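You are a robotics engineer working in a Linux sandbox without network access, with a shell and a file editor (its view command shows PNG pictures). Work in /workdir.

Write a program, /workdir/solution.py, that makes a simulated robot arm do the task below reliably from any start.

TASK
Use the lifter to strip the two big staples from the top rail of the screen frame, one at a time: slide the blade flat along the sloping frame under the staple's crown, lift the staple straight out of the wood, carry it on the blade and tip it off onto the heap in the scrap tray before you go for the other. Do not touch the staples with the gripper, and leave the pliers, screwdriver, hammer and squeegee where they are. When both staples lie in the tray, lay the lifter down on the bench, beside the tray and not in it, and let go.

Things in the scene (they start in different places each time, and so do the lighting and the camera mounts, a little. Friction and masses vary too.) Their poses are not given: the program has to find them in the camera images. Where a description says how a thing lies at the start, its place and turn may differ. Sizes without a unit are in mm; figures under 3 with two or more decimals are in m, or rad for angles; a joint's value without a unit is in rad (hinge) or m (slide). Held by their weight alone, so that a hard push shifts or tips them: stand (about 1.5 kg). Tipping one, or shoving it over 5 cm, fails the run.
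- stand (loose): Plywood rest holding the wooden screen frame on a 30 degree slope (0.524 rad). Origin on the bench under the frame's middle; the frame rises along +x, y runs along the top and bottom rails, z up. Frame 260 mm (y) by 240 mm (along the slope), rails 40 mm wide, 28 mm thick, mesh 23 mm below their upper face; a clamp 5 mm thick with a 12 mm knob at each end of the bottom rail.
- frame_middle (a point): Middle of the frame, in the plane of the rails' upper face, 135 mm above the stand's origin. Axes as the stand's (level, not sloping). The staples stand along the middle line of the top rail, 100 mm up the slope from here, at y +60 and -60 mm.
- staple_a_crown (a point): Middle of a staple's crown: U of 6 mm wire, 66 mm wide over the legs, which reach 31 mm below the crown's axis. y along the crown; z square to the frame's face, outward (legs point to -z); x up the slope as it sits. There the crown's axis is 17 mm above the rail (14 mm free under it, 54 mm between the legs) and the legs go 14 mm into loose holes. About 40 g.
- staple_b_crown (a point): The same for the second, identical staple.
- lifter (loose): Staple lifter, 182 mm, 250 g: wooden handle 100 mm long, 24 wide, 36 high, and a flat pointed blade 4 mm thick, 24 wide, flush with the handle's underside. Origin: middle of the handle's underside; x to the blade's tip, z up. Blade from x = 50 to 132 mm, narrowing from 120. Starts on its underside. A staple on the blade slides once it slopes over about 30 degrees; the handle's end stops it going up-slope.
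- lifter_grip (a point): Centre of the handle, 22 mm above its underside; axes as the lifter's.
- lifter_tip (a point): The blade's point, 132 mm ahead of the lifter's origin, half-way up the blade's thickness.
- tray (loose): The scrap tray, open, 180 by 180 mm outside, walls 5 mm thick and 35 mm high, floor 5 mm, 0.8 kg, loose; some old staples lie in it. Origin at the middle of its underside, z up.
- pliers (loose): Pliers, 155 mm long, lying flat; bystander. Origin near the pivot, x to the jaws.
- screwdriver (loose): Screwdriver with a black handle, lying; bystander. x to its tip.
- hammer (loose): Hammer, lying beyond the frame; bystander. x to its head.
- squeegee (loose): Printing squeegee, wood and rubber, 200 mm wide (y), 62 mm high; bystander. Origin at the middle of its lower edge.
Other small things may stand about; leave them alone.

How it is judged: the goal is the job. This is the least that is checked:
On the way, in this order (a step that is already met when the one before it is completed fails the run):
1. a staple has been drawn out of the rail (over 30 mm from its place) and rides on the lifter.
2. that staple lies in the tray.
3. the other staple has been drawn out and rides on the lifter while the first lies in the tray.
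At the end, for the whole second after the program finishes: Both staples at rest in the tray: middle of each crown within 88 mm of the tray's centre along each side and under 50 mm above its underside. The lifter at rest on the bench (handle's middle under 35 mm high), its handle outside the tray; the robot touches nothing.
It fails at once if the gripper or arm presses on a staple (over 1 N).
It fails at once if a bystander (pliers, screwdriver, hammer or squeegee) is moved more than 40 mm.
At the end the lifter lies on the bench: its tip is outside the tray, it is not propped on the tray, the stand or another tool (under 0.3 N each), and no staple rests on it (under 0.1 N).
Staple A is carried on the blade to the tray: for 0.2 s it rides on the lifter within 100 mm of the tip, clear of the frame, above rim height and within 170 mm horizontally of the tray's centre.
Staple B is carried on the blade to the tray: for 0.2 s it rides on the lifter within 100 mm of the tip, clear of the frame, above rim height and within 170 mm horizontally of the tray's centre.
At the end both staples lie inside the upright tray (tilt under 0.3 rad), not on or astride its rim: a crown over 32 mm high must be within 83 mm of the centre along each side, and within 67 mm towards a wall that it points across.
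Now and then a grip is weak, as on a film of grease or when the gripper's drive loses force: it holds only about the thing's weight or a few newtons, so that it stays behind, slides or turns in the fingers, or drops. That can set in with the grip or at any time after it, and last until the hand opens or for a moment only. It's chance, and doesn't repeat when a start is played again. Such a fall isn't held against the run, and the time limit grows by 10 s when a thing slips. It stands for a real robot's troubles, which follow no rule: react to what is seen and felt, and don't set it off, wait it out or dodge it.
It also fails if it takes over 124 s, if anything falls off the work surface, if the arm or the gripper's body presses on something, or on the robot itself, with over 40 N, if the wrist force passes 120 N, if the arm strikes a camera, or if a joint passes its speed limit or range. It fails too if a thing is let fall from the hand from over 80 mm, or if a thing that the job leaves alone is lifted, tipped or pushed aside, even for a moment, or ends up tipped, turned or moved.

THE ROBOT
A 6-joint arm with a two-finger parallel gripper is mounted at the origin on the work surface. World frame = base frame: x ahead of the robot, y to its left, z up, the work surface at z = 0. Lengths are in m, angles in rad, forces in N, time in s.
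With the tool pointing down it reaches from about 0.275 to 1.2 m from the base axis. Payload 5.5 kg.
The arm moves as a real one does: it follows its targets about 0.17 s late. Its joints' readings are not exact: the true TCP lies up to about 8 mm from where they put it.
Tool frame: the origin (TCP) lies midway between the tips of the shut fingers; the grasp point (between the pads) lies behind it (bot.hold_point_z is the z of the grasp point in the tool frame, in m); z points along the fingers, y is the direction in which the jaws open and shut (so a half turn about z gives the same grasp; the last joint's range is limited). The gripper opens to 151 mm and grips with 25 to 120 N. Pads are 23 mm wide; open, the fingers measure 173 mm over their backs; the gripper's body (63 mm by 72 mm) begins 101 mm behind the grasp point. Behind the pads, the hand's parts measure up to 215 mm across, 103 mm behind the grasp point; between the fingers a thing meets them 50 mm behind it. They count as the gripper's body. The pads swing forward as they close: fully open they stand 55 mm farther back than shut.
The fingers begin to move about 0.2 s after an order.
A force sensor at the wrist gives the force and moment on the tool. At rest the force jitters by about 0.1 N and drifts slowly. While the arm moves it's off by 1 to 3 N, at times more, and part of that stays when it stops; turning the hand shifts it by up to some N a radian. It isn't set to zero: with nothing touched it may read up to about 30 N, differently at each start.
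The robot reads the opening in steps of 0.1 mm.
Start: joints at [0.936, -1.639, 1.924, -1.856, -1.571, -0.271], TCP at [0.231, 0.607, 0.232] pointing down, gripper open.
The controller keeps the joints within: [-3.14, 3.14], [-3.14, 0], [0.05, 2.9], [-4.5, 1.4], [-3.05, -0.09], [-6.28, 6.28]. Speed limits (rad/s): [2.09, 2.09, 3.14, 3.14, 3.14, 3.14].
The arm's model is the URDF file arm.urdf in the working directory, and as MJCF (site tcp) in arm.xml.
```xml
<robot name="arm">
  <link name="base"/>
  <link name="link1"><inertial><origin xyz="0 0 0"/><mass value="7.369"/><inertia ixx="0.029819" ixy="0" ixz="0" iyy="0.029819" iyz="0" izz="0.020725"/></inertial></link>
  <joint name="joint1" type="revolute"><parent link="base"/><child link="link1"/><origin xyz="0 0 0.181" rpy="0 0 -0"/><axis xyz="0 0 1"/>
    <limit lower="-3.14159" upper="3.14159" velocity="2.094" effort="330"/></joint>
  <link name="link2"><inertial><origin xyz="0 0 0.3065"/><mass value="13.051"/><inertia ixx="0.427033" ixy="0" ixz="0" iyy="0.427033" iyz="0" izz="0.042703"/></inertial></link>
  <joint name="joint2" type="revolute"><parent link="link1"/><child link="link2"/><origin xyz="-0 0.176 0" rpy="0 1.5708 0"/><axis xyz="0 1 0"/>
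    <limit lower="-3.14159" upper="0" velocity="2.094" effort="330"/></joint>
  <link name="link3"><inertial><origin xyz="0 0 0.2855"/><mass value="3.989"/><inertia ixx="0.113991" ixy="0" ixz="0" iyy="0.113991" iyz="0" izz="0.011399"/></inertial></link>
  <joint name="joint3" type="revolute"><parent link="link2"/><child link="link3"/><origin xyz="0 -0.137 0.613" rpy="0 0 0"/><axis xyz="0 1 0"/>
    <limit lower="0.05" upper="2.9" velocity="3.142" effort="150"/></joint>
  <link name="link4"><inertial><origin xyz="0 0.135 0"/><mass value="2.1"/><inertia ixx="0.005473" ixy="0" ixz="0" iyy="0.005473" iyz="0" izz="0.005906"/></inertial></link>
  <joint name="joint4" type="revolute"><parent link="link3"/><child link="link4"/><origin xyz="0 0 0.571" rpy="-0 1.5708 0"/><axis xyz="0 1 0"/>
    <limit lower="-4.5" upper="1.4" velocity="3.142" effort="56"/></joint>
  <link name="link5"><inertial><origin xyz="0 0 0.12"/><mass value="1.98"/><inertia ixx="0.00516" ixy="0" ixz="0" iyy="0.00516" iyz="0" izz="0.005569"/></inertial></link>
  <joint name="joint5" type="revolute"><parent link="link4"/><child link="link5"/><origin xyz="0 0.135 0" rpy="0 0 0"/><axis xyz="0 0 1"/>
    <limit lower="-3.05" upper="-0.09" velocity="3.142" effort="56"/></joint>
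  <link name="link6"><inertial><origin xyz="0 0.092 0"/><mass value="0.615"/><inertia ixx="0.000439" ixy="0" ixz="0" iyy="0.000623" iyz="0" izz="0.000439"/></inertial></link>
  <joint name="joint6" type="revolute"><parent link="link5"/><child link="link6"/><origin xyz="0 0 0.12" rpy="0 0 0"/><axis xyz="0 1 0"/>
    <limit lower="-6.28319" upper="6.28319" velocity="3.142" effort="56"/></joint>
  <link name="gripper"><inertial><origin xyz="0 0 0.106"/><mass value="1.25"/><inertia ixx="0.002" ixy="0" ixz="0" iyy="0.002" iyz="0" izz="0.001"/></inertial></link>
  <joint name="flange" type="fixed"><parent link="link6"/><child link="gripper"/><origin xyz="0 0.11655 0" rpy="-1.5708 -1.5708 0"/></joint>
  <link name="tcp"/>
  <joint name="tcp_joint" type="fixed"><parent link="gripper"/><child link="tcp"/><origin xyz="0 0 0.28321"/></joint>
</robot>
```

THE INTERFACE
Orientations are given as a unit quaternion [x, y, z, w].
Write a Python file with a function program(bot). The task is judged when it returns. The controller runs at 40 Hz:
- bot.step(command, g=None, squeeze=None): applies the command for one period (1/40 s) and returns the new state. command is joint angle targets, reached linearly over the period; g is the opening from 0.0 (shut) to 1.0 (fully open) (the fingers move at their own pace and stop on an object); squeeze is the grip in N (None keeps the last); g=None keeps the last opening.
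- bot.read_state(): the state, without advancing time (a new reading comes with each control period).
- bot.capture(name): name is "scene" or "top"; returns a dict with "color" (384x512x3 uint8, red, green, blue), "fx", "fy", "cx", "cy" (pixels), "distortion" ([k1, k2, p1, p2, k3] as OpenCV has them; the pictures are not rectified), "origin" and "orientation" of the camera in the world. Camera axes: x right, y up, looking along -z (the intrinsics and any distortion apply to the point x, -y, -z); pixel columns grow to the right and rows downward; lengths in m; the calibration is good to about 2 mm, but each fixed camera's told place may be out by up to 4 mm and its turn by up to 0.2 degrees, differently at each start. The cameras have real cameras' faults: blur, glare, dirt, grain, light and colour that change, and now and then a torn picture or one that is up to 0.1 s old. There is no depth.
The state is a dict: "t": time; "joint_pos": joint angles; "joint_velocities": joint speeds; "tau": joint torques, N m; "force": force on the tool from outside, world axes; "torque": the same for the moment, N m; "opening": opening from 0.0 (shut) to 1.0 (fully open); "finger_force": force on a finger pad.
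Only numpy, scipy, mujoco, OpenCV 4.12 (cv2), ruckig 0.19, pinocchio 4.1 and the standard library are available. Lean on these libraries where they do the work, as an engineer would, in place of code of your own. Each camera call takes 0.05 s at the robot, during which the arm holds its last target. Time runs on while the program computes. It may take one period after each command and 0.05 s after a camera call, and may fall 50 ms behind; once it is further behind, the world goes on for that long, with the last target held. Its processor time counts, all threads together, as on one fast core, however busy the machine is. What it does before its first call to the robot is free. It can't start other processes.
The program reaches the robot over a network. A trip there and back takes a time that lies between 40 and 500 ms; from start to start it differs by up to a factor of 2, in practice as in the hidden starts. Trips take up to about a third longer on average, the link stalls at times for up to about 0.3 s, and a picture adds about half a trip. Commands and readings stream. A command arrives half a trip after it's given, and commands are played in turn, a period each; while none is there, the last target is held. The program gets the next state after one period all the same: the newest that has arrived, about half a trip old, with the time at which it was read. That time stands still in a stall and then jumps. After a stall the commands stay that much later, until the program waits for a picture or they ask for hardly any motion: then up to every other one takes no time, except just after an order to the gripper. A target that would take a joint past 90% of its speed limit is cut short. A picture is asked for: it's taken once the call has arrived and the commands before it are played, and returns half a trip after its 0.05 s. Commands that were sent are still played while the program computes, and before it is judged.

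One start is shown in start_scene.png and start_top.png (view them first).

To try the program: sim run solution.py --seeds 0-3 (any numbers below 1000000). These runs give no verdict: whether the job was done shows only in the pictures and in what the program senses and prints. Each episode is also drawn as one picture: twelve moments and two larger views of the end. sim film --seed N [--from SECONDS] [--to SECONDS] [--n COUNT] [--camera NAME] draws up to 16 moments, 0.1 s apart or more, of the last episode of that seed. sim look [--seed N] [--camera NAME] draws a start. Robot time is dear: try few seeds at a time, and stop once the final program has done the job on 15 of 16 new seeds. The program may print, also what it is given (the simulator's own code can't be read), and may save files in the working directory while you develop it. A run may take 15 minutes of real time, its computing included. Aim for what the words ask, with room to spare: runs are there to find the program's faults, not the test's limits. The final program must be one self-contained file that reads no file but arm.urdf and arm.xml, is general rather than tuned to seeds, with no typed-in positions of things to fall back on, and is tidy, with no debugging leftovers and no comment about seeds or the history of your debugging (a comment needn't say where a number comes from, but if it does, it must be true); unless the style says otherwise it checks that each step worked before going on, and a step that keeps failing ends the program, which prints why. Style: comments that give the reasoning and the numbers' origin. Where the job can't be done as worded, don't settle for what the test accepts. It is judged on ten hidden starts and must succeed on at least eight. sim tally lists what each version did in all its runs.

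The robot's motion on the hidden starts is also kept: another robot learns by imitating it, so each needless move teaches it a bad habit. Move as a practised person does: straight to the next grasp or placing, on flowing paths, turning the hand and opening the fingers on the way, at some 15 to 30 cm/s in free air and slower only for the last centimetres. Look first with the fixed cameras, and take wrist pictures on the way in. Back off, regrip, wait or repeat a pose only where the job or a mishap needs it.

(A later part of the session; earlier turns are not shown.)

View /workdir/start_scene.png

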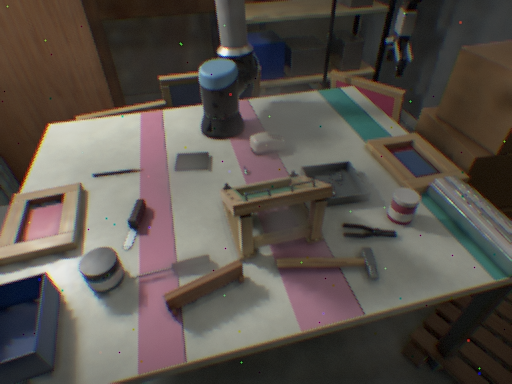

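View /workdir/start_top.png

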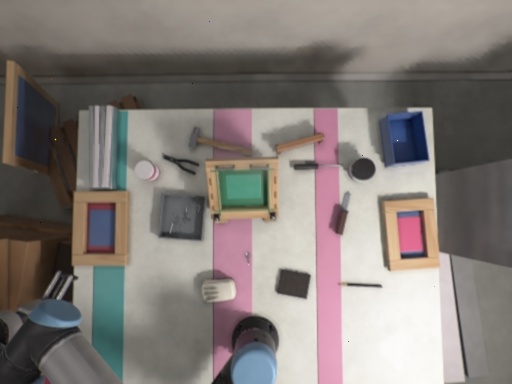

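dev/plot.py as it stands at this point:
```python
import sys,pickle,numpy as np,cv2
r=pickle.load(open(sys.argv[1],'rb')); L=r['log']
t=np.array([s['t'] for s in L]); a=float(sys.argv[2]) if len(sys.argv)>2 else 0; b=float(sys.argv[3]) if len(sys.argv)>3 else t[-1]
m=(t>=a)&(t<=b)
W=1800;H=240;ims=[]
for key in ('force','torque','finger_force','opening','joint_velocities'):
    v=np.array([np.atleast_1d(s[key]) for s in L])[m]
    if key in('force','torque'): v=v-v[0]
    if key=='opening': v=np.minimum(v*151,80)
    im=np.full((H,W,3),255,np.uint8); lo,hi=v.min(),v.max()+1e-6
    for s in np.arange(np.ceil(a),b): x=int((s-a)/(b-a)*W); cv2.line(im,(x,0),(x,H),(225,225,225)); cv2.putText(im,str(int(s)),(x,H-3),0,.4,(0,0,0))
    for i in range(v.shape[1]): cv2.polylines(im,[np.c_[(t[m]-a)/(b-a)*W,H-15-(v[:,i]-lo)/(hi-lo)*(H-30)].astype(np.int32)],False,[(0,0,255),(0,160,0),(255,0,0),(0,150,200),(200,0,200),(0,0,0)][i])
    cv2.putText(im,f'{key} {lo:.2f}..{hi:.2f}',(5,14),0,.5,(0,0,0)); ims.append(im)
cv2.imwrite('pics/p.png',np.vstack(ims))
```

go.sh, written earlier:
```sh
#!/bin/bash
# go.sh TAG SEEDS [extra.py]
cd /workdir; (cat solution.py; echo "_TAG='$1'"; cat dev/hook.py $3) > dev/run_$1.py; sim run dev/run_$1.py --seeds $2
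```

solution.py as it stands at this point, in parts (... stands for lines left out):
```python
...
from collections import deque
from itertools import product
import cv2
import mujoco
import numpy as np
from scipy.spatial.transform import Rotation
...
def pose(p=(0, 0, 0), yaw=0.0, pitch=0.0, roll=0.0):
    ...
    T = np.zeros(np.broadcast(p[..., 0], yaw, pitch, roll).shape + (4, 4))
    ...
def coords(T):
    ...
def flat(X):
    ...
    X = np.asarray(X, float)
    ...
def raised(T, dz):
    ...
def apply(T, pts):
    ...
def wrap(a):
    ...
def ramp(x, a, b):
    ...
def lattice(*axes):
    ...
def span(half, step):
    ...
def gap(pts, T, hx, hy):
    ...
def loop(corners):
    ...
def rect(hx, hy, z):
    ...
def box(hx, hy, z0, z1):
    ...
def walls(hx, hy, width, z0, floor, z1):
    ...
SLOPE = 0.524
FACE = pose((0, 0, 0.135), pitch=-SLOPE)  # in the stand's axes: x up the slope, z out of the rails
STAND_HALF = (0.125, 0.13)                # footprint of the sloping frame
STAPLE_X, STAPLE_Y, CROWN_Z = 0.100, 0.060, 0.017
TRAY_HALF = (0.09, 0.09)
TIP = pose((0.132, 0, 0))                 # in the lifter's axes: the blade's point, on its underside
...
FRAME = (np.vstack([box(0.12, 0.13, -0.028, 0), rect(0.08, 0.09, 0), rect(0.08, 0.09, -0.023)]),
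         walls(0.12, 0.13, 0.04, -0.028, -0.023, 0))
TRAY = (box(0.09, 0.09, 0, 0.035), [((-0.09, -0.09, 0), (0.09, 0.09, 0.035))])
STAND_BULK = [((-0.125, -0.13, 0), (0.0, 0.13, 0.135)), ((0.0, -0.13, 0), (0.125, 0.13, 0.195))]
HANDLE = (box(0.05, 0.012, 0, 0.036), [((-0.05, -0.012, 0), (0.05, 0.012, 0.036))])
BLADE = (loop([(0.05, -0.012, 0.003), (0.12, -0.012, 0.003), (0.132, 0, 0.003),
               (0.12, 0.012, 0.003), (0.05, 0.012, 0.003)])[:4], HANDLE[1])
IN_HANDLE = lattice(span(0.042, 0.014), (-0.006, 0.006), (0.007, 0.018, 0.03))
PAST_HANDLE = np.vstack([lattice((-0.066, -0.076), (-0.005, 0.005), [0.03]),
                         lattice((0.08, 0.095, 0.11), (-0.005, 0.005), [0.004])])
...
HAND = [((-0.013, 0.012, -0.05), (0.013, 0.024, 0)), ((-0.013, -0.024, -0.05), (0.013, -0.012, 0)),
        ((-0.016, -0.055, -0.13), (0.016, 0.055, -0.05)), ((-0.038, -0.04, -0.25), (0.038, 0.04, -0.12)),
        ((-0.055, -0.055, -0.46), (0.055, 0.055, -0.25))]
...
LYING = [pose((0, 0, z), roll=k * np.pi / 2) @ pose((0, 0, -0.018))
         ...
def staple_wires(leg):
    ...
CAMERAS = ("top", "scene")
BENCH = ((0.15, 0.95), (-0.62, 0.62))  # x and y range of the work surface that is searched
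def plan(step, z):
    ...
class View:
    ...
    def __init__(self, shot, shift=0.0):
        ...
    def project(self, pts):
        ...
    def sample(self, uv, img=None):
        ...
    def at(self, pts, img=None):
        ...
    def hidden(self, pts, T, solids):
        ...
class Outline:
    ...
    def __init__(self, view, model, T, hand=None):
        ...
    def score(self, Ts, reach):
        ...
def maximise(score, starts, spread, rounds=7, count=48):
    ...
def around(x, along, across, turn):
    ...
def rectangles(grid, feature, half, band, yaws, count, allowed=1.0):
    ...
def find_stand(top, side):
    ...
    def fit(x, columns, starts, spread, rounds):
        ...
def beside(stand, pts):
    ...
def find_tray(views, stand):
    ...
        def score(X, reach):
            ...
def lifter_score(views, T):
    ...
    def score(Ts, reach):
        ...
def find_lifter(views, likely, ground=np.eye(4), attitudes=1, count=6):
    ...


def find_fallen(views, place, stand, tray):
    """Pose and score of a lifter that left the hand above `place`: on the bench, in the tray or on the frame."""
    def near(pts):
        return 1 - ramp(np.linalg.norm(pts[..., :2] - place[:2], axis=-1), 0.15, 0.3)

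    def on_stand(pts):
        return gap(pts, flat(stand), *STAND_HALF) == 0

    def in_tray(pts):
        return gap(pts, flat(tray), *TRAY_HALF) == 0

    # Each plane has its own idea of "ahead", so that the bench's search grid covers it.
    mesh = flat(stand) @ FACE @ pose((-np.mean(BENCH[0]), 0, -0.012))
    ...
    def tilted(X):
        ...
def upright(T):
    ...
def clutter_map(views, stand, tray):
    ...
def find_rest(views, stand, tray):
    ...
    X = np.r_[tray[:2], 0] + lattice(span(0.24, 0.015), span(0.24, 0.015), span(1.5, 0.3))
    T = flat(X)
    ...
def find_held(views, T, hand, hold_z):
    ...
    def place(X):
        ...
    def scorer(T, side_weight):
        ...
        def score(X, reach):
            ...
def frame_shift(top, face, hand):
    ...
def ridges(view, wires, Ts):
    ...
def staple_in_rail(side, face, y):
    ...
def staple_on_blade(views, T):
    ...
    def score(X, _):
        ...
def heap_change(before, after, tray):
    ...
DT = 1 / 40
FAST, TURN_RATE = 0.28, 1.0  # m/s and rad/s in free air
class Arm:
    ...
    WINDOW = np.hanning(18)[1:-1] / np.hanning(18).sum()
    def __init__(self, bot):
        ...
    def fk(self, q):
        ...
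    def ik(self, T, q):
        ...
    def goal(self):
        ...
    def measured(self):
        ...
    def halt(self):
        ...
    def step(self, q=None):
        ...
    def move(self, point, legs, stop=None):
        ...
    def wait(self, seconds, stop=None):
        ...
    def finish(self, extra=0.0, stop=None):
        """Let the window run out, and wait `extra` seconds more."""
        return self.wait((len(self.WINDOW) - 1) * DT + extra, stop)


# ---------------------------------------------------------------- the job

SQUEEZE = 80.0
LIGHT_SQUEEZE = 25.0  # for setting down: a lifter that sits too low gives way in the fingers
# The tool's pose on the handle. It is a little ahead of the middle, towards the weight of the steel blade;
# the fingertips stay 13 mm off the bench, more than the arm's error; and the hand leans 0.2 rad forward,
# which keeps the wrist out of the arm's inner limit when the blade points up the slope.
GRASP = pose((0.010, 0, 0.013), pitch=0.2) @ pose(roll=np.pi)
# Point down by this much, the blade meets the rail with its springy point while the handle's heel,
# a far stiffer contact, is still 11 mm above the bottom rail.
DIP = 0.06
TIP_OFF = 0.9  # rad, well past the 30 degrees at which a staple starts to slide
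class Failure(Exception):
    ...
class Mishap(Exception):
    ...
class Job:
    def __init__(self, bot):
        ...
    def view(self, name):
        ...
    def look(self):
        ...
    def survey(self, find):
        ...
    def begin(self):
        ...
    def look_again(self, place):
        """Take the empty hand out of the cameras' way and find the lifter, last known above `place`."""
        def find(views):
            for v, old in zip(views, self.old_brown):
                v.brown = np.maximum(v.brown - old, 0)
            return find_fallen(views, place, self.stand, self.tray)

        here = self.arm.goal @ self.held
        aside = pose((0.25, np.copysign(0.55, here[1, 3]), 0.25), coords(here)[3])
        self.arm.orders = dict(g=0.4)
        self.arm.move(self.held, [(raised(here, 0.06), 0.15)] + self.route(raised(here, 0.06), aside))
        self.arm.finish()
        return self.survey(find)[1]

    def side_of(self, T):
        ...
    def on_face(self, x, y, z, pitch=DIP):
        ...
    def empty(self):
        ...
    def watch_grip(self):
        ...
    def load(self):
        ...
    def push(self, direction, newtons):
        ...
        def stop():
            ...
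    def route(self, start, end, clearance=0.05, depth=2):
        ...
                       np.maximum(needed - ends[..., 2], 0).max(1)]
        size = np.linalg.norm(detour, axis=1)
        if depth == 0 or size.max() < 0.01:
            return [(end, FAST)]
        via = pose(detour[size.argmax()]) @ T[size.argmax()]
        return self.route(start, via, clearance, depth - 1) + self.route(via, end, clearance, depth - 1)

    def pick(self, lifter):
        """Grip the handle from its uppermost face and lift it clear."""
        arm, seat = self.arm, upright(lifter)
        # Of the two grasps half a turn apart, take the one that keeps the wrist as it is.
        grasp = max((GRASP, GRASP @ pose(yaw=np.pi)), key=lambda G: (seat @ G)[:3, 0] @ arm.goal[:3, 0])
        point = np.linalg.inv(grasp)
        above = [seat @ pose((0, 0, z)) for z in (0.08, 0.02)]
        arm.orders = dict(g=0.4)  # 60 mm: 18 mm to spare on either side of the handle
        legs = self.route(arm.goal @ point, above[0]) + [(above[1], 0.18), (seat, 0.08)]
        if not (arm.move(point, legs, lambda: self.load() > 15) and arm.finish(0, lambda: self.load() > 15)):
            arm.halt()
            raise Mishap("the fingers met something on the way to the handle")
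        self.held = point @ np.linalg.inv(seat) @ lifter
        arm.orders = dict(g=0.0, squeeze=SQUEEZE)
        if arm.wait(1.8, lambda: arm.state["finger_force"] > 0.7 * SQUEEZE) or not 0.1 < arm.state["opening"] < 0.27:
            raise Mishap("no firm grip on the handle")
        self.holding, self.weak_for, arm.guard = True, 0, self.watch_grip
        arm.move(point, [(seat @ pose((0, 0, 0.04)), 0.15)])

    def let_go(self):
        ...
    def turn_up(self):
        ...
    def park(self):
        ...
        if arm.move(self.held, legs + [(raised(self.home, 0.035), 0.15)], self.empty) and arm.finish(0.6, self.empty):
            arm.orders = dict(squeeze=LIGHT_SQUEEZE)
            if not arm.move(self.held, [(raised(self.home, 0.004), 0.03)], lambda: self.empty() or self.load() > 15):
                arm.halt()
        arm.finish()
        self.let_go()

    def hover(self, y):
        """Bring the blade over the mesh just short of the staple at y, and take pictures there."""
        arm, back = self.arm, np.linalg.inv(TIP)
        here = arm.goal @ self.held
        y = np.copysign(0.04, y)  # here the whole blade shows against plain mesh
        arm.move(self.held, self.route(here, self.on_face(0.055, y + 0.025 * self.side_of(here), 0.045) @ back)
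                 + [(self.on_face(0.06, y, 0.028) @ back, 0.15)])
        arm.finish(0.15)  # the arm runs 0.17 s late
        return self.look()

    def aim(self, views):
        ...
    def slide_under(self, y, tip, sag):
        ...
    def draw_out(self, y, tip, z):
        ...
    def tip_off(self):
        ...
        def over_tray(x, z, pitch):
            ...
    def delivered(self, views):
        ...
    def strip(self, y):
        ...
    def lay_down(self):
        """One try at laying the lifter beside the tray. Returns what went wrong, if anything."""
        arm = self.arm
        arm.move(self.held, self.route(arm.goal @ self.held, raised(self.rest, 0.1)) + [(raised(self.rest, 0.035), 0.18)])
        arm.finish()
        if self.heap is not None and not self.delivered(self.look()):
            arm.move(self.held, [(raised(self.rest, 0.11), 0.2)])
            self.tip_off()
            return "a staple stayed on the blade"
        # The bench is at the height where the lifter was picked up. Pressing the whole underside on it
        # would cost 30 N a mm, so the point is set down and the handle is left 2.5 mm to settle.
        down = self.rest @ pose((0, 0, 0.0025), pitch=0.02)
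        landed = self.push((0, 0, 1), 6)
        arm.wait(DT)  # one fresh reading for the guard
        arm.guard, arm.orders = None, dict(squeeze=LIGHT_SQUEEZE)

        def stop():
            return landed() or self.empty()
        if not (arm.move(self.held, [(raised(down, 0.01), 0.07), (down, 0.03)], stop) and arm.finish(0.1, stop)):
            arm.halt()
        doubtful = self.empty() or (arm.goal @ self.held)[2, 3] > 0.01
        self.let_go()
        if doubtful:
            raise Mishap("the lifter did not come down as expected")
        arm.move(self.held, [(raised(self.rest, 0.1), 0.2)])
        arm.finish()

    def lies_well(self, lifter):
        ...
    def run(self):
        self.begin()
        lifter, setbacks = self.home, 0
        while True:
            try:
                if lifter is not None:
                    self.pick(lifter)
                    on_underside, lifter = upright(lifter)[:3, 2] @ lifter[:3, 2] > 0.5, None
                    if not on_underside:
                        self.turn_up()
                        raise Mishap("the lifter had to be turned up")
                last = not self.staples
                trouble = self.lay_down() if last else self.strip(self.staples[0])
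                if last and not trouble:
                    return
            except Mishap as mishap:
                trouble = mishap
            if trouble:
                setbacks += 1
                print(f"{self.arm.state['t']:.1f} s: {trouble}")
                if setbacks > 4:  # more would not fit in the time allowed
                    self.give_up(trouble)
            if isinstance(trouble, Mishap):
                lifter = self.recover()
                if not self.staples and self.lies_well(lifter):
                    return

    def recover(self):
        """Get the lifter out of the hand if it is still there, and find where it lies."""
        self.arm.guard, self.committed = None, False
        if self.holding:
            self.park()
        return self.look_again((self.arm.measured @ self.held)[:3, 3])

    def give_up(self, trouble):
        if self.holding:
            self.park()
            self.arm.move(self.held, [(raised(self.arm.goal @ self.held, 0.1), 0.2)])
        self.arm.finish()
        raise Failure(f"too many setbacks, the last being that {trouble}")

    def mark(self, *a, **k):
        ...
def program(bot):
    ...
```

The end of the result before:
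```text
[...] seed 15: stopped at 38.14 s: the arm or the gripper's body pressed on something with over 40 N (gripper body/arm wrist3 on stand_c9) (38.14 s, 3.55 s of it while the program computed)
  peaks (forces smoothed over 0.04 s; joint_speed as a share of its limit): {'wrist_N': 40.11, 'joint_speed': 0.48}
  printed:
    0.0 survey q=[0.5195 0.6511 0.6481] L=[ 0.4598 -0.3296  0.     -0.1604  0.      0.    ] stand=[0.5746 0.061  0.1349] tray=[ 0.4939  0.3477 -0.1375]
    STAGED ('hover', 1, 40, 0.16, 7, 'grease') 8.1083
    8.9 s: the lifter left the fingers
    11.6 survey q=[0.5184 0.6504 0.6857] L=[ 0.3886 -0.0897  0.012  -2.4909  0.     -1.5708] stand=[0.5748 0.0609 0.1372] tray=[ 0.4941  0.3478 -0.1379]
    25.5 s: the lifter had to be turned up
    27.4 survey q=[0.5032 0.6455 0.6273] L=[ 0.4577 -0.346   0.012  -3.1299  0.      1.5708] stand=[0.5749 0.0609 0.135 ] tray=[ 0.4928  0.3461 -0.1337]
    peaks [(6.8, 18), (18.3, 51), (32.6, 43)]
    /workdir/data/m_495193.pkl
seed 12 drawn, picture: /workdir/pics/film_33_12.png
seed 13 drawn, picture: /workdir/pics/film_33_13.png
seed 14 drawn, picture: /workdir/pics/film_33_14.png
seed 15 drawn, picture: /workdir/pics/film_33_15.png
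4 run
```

```bash
cd /workdir; sim film --seed 14 --from 26.5 --to 30 --n 12
```

View /workdir/pics/film_33_15.png

View /workdir/pics/part_2_14.png

```text
picture: /workdir/pics/part_2_14.png
```

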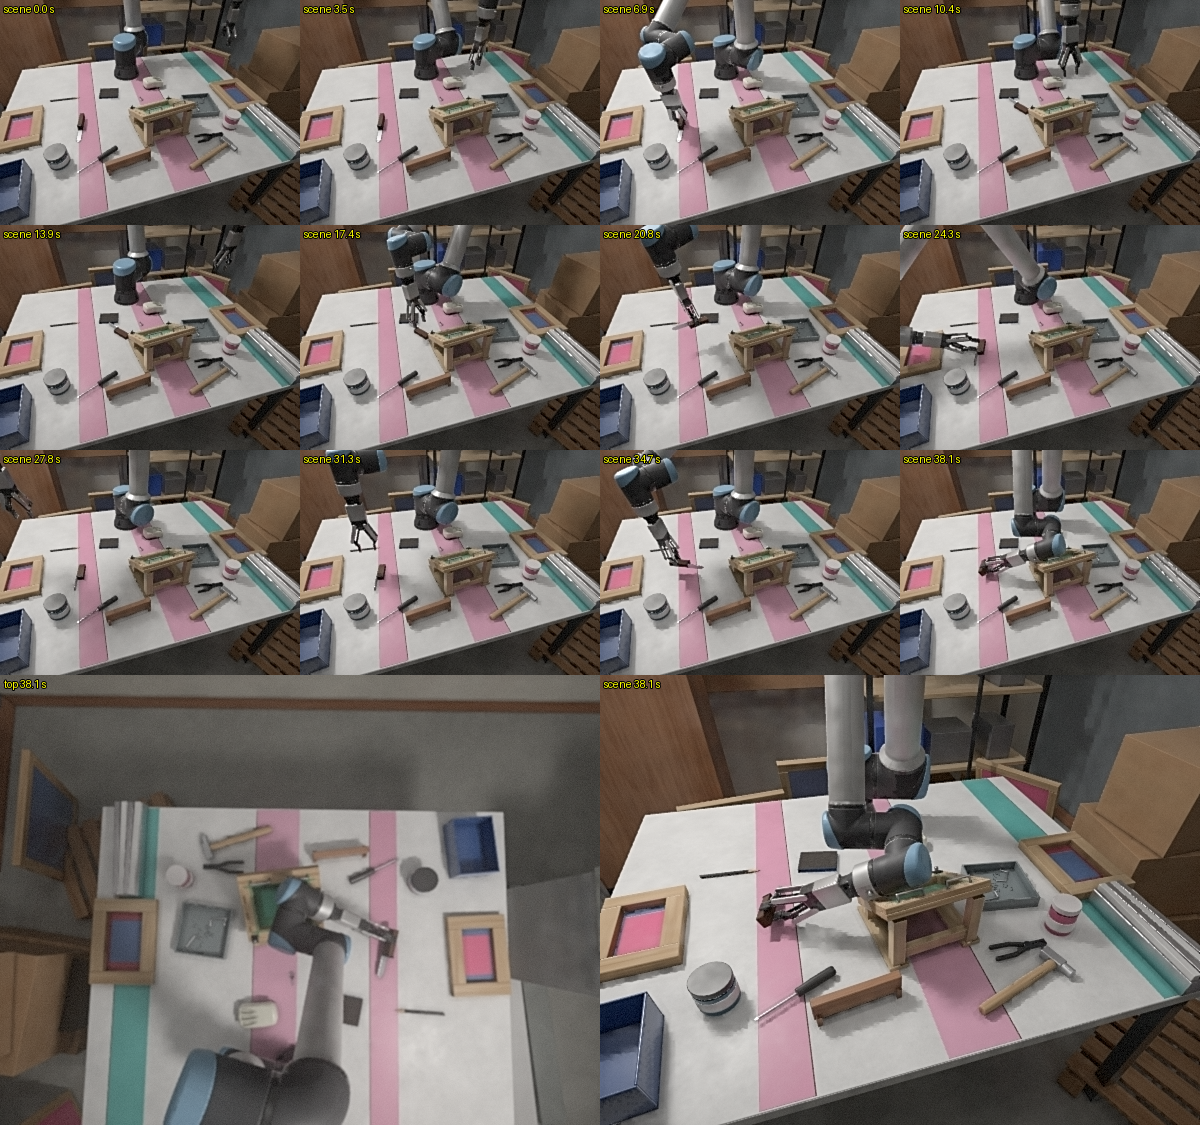

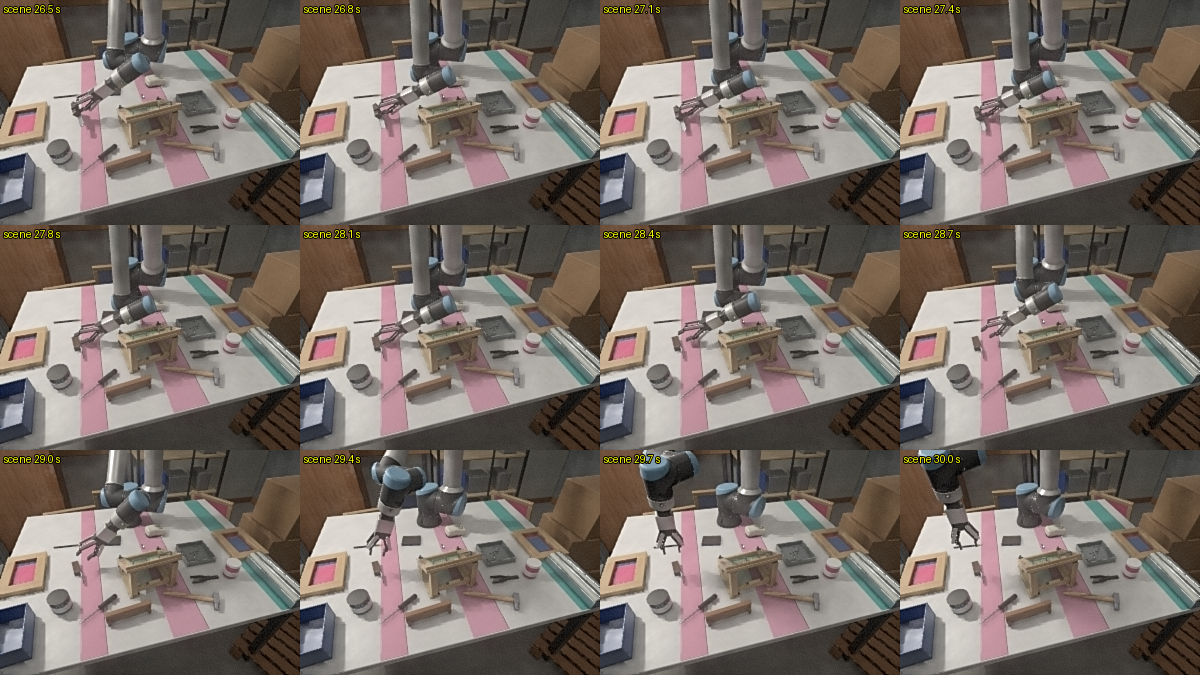

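```bash
cd /workdir; python - <<'E'
s=open('solution.py').read()
def rep(a,b):
    global s
    assert s.count(a)==1,(a,s.count(a))
    s=s.replace(a,b)
a=s.index("    def pick(self");b=s.index("    def hover(")
s=s[:a]+'''    def grip(self, seat, grasp, width):
        """Close on the handle, `width` across, with the tool at pose `grasp` in the axes `seat`."""
        arm = self.arm
        # Of the two grasps half a turn apart, take the one that keeps the wrist as it is.
        grasp = max((grasp, grasp @ pose(yaw=np.pi)), key=lambda G: (seat @ G)[:3, 0] @ arm.goal[:3, 0])
        self.held = np.linalg.inv(grasp)
        arm.orders = dict(g=(width + 0.035) / FULL_OPENING)  # room for the errors of arm and cameras
        legs = (self.route(arm.goal @ self.held, seat @ pose((0, 0, 0.08)))
                + [(seat @ pose((0, 0, 0.02)), 0.18), (seat, 0.08)])

        def bumped():
            return self.load() > 15
        if not (arm.move(self.held, legs, bumped) and arm.finish(0, bumped)):
            arm.halt()
            raise Mishap("the fingers met something on the way to the handle")
        arm.orders = dict(g=0.0, squeeze=SQUEEZE)
        firm = not arm.wait(1.8, lambda: arm.state["finger_force"] > 0.7 * SQUEEZE)
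        # Squeezed, the pads give about 3 mm.
        if not firm or abs(arm.state["opening"] * FULL_OPENING + 0.003 - width) > 0.007:
            self.let_go(width)
            raise Mishap("no firm grip on the handle")
        self.holding, self.weak_for, arm.guard = True, 0, self.watch_grip
        arm.move(self.held, [(seat @ pose((0, 0, 0.04)), 0.15)])

    def let_go(self, width=0.024):
        arm, opening = self.arm, (width + 0.03) / FULL_OPENING
        self.holding, arm.guard, arm.orders = False, None, dict(g=opening)
        if arm.wait(2.5, lambda: arm.state["opening"] > opening - 0.07):
            raise Failure("the fingers do not open")

    def set_down(self, place, width=0.024):
        """Lower the lifter from 35 mm above `place` on the bench and let go."""
        arm = self.arm
        # The bench is at the height where the lifter was picked up. Pressing a whole face on it
        # would cost some 30 N a mm, so the handle is left 2.5 mm to settle.
        down, landed = raised(place, 0.0025), self.push((0, 0, 1), 6)
        arm.wait(DT)  # a fresh reading for the guard
        arm.guard, arm.orders = None, dict(squeeze=LIGHT_SQUEEZE)

        def stop():
            return landed() or self.empty()
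        if not (arm.move(self.held, [(raised(down, 0.01), 0.07), (down, 0.03)], stop) and arm.finish(0.1, stop)):
            arm.halt()
        doubtful = self.empty() or (arm.goal @ self.held - down)[2, 3] > 0.008
        self.let_go(width)
        if doubtful:
            raise Mishap("the lifter did not come down as expected")

    def pick(self, lifter):
        """Take the lifter by its handle, however it lies; if there is work left, with its underside down."""
        seat = upright(lifter)
        top_face = lifter[:3, 2] @ seat[:3, :3]
        if self.staples and top_face[2] < -0.5:
            raise Failure("the lifter lies on its back")
        on_side = abs(top_face[1]) > 0.5
        self.grip(seat, GRASP, 0.036 if on_side else 0.024)
        if self.staples and on_side:
            self.grip(self.turn_up(np.sign(top_face[1])), GRASP, 0.024)

    def turn_up(self, towards):
        """Right a lifter held on its side, its top face `towards` +y or -y. Returns its new pose on the bench.

        The fingers are in the way of its underside, so it is put on the open bench where it first lay,
        crosswise with its top to the robot, and then turned over by the two ends of its handle."""
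        arm = self.arm
        middle = (self.home[0, 3], self.stand[1] + 0.32 * self.side_of(self.home), 0)  # the open hand clears the stand
        spot = pose(middle, towards * np.pi / 2) @ pose((-0.04, 0, 0))
        arm.move(self.held, self.route(arm.goal @ self.held, raised(spot, 0.1)) + [(raised(spot, 0.035), 0.18)])
        self.set_down(spot, 0.036)
        arm.move(self.held, [(raised(spot, 0.08), 0.2)])
        # Leaning 0.7 rad back, the pads miss both bench and blade. At this opening they stand 18 mm behind the TCP.
        ends = pose(spot[:3, 3])
        self.grip(ends, pose((0, 0, 0.0145), pitch=-0.7) @ pose((0, 0, -0.018), roll=np.pi), 0.1)
        turned = ends @ pose((0, 0, 0.018), pitch=np.pi / 2) @ pose((0, 0, -0.012))
        self.held = self.held @ np.linalg.inv(turned) @ spot
        arm.move(self.held, [(raised(spot, 0.035), 0.1)])
        self.set_down(spot, 0.1)
        arm.move(np.eye(4), [(arm.goal @ pose((0, 0, -0.09)), 0.2)])
        return spot

    def park(self):
        """Put a lifter whose seat in the fingers is not known back where it first lay. Returns where it was last held."""
        arm = self.arm
        here = arm.goal @ self.held
        legs = []
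        if np.linalg.norm((here - self.home)[:2, 3]) > 0.08:
            # Coming down backwards keeps a hanging point from jamming on the bench.
            clear, above = raised(here, 0.04), raised(self.home @ pose((0.05, 0, 0)), 0.12)
            legs = [(clear, 0.15)] + self.route(clear, above, 0.08)
        # Should it fall out on the way, the shut fingers must not come down on it. So they stop above its
        # height until the readings have caught up; lower down it meets the bench before it can leave the pads.
        if arm.move(self.held, legs + [(raised(self.home, 0.035), 0.15)], self.empty) and arm.finish(0.6, self.empty):
            arm.orders = dict(squeeze=LIGHT_SQUEEZE)
            if not arm.move(self.held, [(raised(self.home, 0.004), 0.03)], lambda: self.empty() or self.load() > 15):
                arm.halt()
        place = (arm.measured @ self.held)[:3, 3]
        arm.finish()
        self.let_go(max(0.024, arm.state["opening"] * FULL_OPENING))
        return place

'''+s[b:]
a=s.index("        # The bench is at the height where the lifter was picked up. Pressing the whole");b=s.index("        arm.move(self.held, [(raised(self.rest, 0.1), 0.2)])")
s=s[:a]+"        self.set_down(self.rest)\n"+s[b:]
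a=s.index("                if lifter is not None:");b=s.index("                last = not")
s=s[:a]+'''                if not self.holding:
                    self.pick(lifter)
'''+s[b:]
rep('''        if self.holding:
            self.park()
        return self.look_again((self.arm.measured @ self.held)[:3, 3])
''','''        return self.look_again(self.park() if self.holding else (self.arm.measured @ self.held)[:3, 3])
''')
rep('''    def give_up(self, trouble):
''','''    def give_up(self, trouble):
        self.arm.guard = None
''')
rep("0.15, 0.3)\n\n    def on_stand","0.2, 0.4)\n\n    def on_stand")
rep("SQUEEZE = 80.0\n","FULL_OPENING = 0.151\nSQUEEZE = 80.0\n")
rep('''        aside = pose((0.25, np.copysign(0.55, here[1, 3]), 0.25), coords(here)[3])
        self.arm.orders = dict(g=0.4)
''','''        aside = pose((0.25, np.copysign(0.55, here[1, 3]), 0.25), coords(here)[3])
''')
open('solution.py','w').write(s)
E
dev/go.sh m 13-15 dev/mis.py
```

```text
seed 13: ran (63.67 s, 2.32 s of it while the program computed)
  peaks (forces smoothed over 0.04 s; joint_speed as a share of its limit): {'wrist_N': 56.63, 'joint_speed': 0.51}
  printed:
    0.0 survey q=[0.5264 0.6713 0.657 ] L=[0.4525 0.2898 0.     0.0055 0.     0.    ] stand=[ 0.6232 -0.0195 -0.1281] tray=[ 0.4294 -0.286  -0.1006]
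    7.2 aim d=[-0.0023  0.0029] gain=-0.0004 sag=-0.0011 shift=[0. 0. 0.]
    10.1 touch h=0.0005
    12.5 lifted left=0.345
    STAGED ('hover', 2, 30, 0.165, 12) 17.15
    17.8 s: the grip went weak
    22.2 survey q=[0.5342 0.6689 0.6043] L=[ 0.4446 -0.1001  0.012  -0.5381  0.      1.5708] stand=[ 0.6234 -0.0197 -0.1297] tray=[ 0.4295 -0.2862 -0.0997]
    48.0 heap change=0.056699998676776886
    48.0 aim d=[-0.0035  0.0015] gain=0.0009 sag=-0.0012 shift=[0. 0. 0.]
    50.6 touch h=0.0021
    53.1 lifted left=0.4486
    58.6 heap change=0.11429999768733978
    Both staples are in the tray and the lifter lies beside it.
    peaks [(4.7, 41), (29.3, 47), (37.7, 14), (41.2, 57), (45.2, 47)]
    /workdir/data/m_523189.pkl
seed 14: ran (21.81 s, 2.23 s of it while the program computed)
  peaks (forces smoothed over 0.04 s; joint_speed as a share of its limit): {'wrist_N': 19.33, 'joint_speed': 0.62}
  printed:
    0.0 survey q=[0.5192 0.6442 0.5818] L=[ 0.4434 -0.3733  0.      0.0966  0.      0.    ] stand=[ 0.5792 -0.0105  0.1158] tray=[ 0.4849  0.3225 -0.0128]
    9.8 aim d=[-0.0073  0.0001] gain=-0.001 sag=-0.002 shift=[0. 0. 0.]
    STAGED ('slide_under', 1, 0, 0.165, 14) 9.8083
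    11.6 s: the grip went weak
    16.0 survey q=[0.5121 0.6563 0.5747] L=[ 0.4734  0.0124  0.1037 -2.9214  0.7832  1.6242] stand=[ 0.579  -0.0104  0.117 ] tray=[ 0.4843  0.3226 -0.0142]
    Stopped: a pose is out of the arm's reach
    peaks [(7.2, 36)]
    /workdir/data/m_520321.pkl
seed 15: ran (64.13 s, 2.3 s of it while the program computed)
  peaks (forces smoothed over 0.04 s; joint_speed as a share of its limit): {'wrist_N': 30.83, 'joint_speed': 0.52}
  printed:
    0.0 survey q=[0.5195 0.6511 0.6481] L=[ 0.4598 -0.3296  0.     -0.1604  0.      0.    ] stand=[0.5746 0.061  0.1349] tray=[ 0.4939  0.3477 -0.1375]
    STAGED ('hover', 1, 40, 0.16, 7, 'grease') 8.1083
    8.9 s: the lifter left the fingers
    11.6 survey q=[0.5162 0.6501 0.7136] L=[ 0.4137 -0.0895  0.012  -2.971   0.     -1.5708] stand=[0.5747 0.0611 0.1356] tray=[ 0.494   0.3478 -0.1369]
    37.3 aim d=[-0.0064 -0.0024] gain=0.0147 sag=-0.0008 shift=[0. 0. 0.]
    40.0 touch h=0.0031
    42.4 lifted left=0.1314
    48.2 heap change=0.04670000076293945
    48.2 aim d=[-0.0061  0.0012] gain=-0.0002 sag=0.0002 shift=[0. 0. 0.]
    50.9 touch h=0.0024
    53.4 lifted left=0.3337
    59.1 heap change=0.04230000078678131
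    Both staples are in the tray and the lifter lies beside it.
    peaks [(6.9, 18), (18.5, 56), (26.9, 26), (30.4, 10), (34.4, 21)]
    /workdir/data/m_495193.pkl
seed 13 drawn, picture: /workdir/pics/film_36_13.png
seed 14 drawn, picture: /workdir/pics/film_36_14.png
seed 15 drawn, picture: /workdir/pics/film_36_15.png
3 run
```

View /workdir/pics/film_36_14.png

```bash
cd /workdir; sim film --seed 13 --from 33 --to 46 --n 16; python dev/plot.py data/m_523189.pkl 26 48
```

View /workdir/pics/part_3_13.png

View /workdir/pics/p.png

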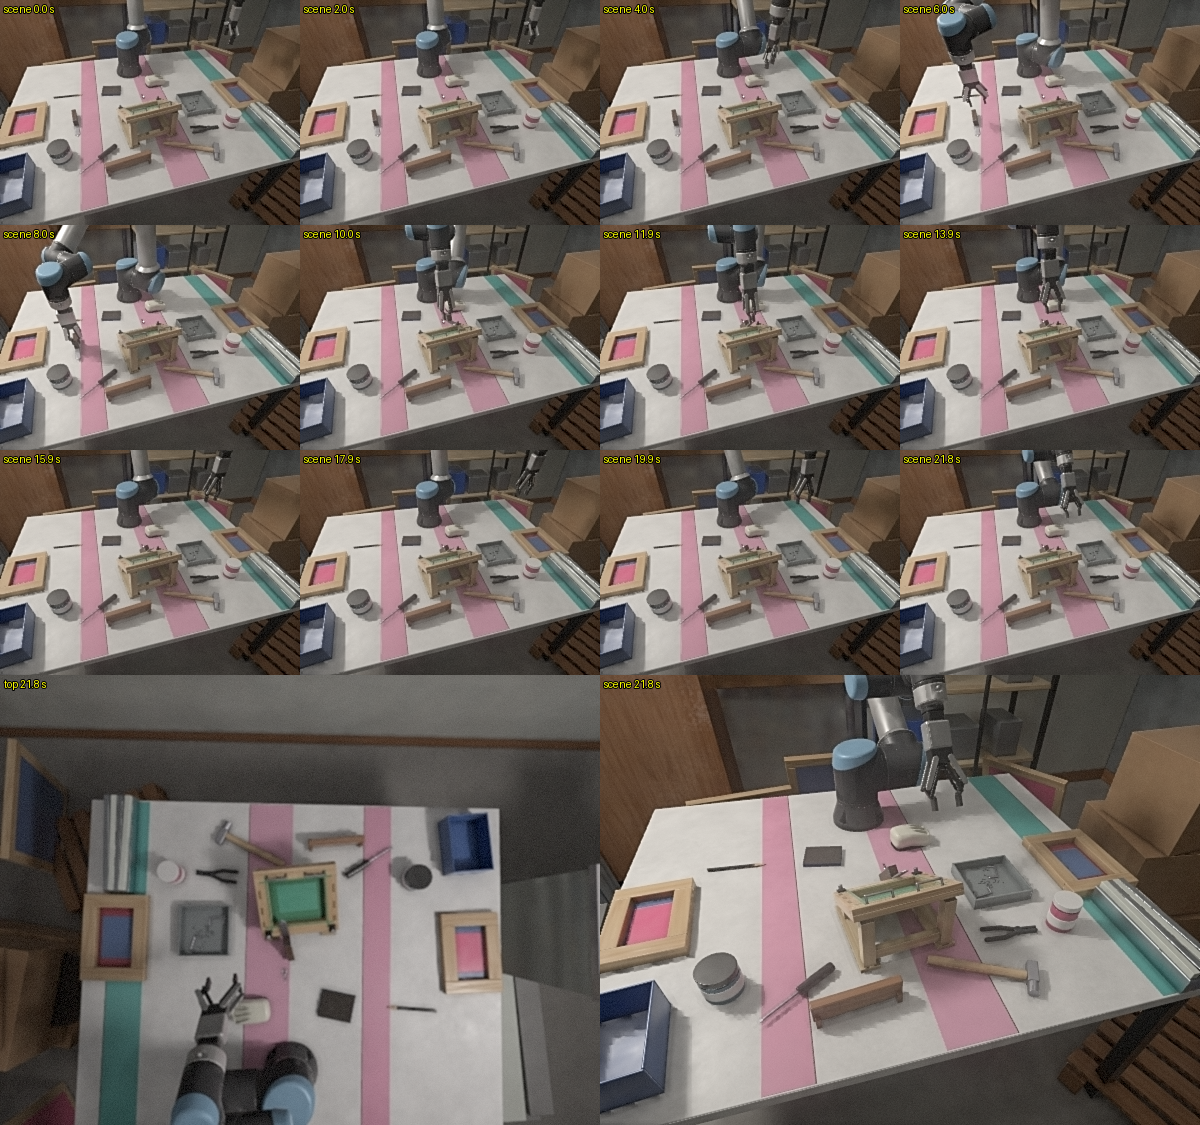

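```text
picture: /workdir/pics/part_3_13.png
```

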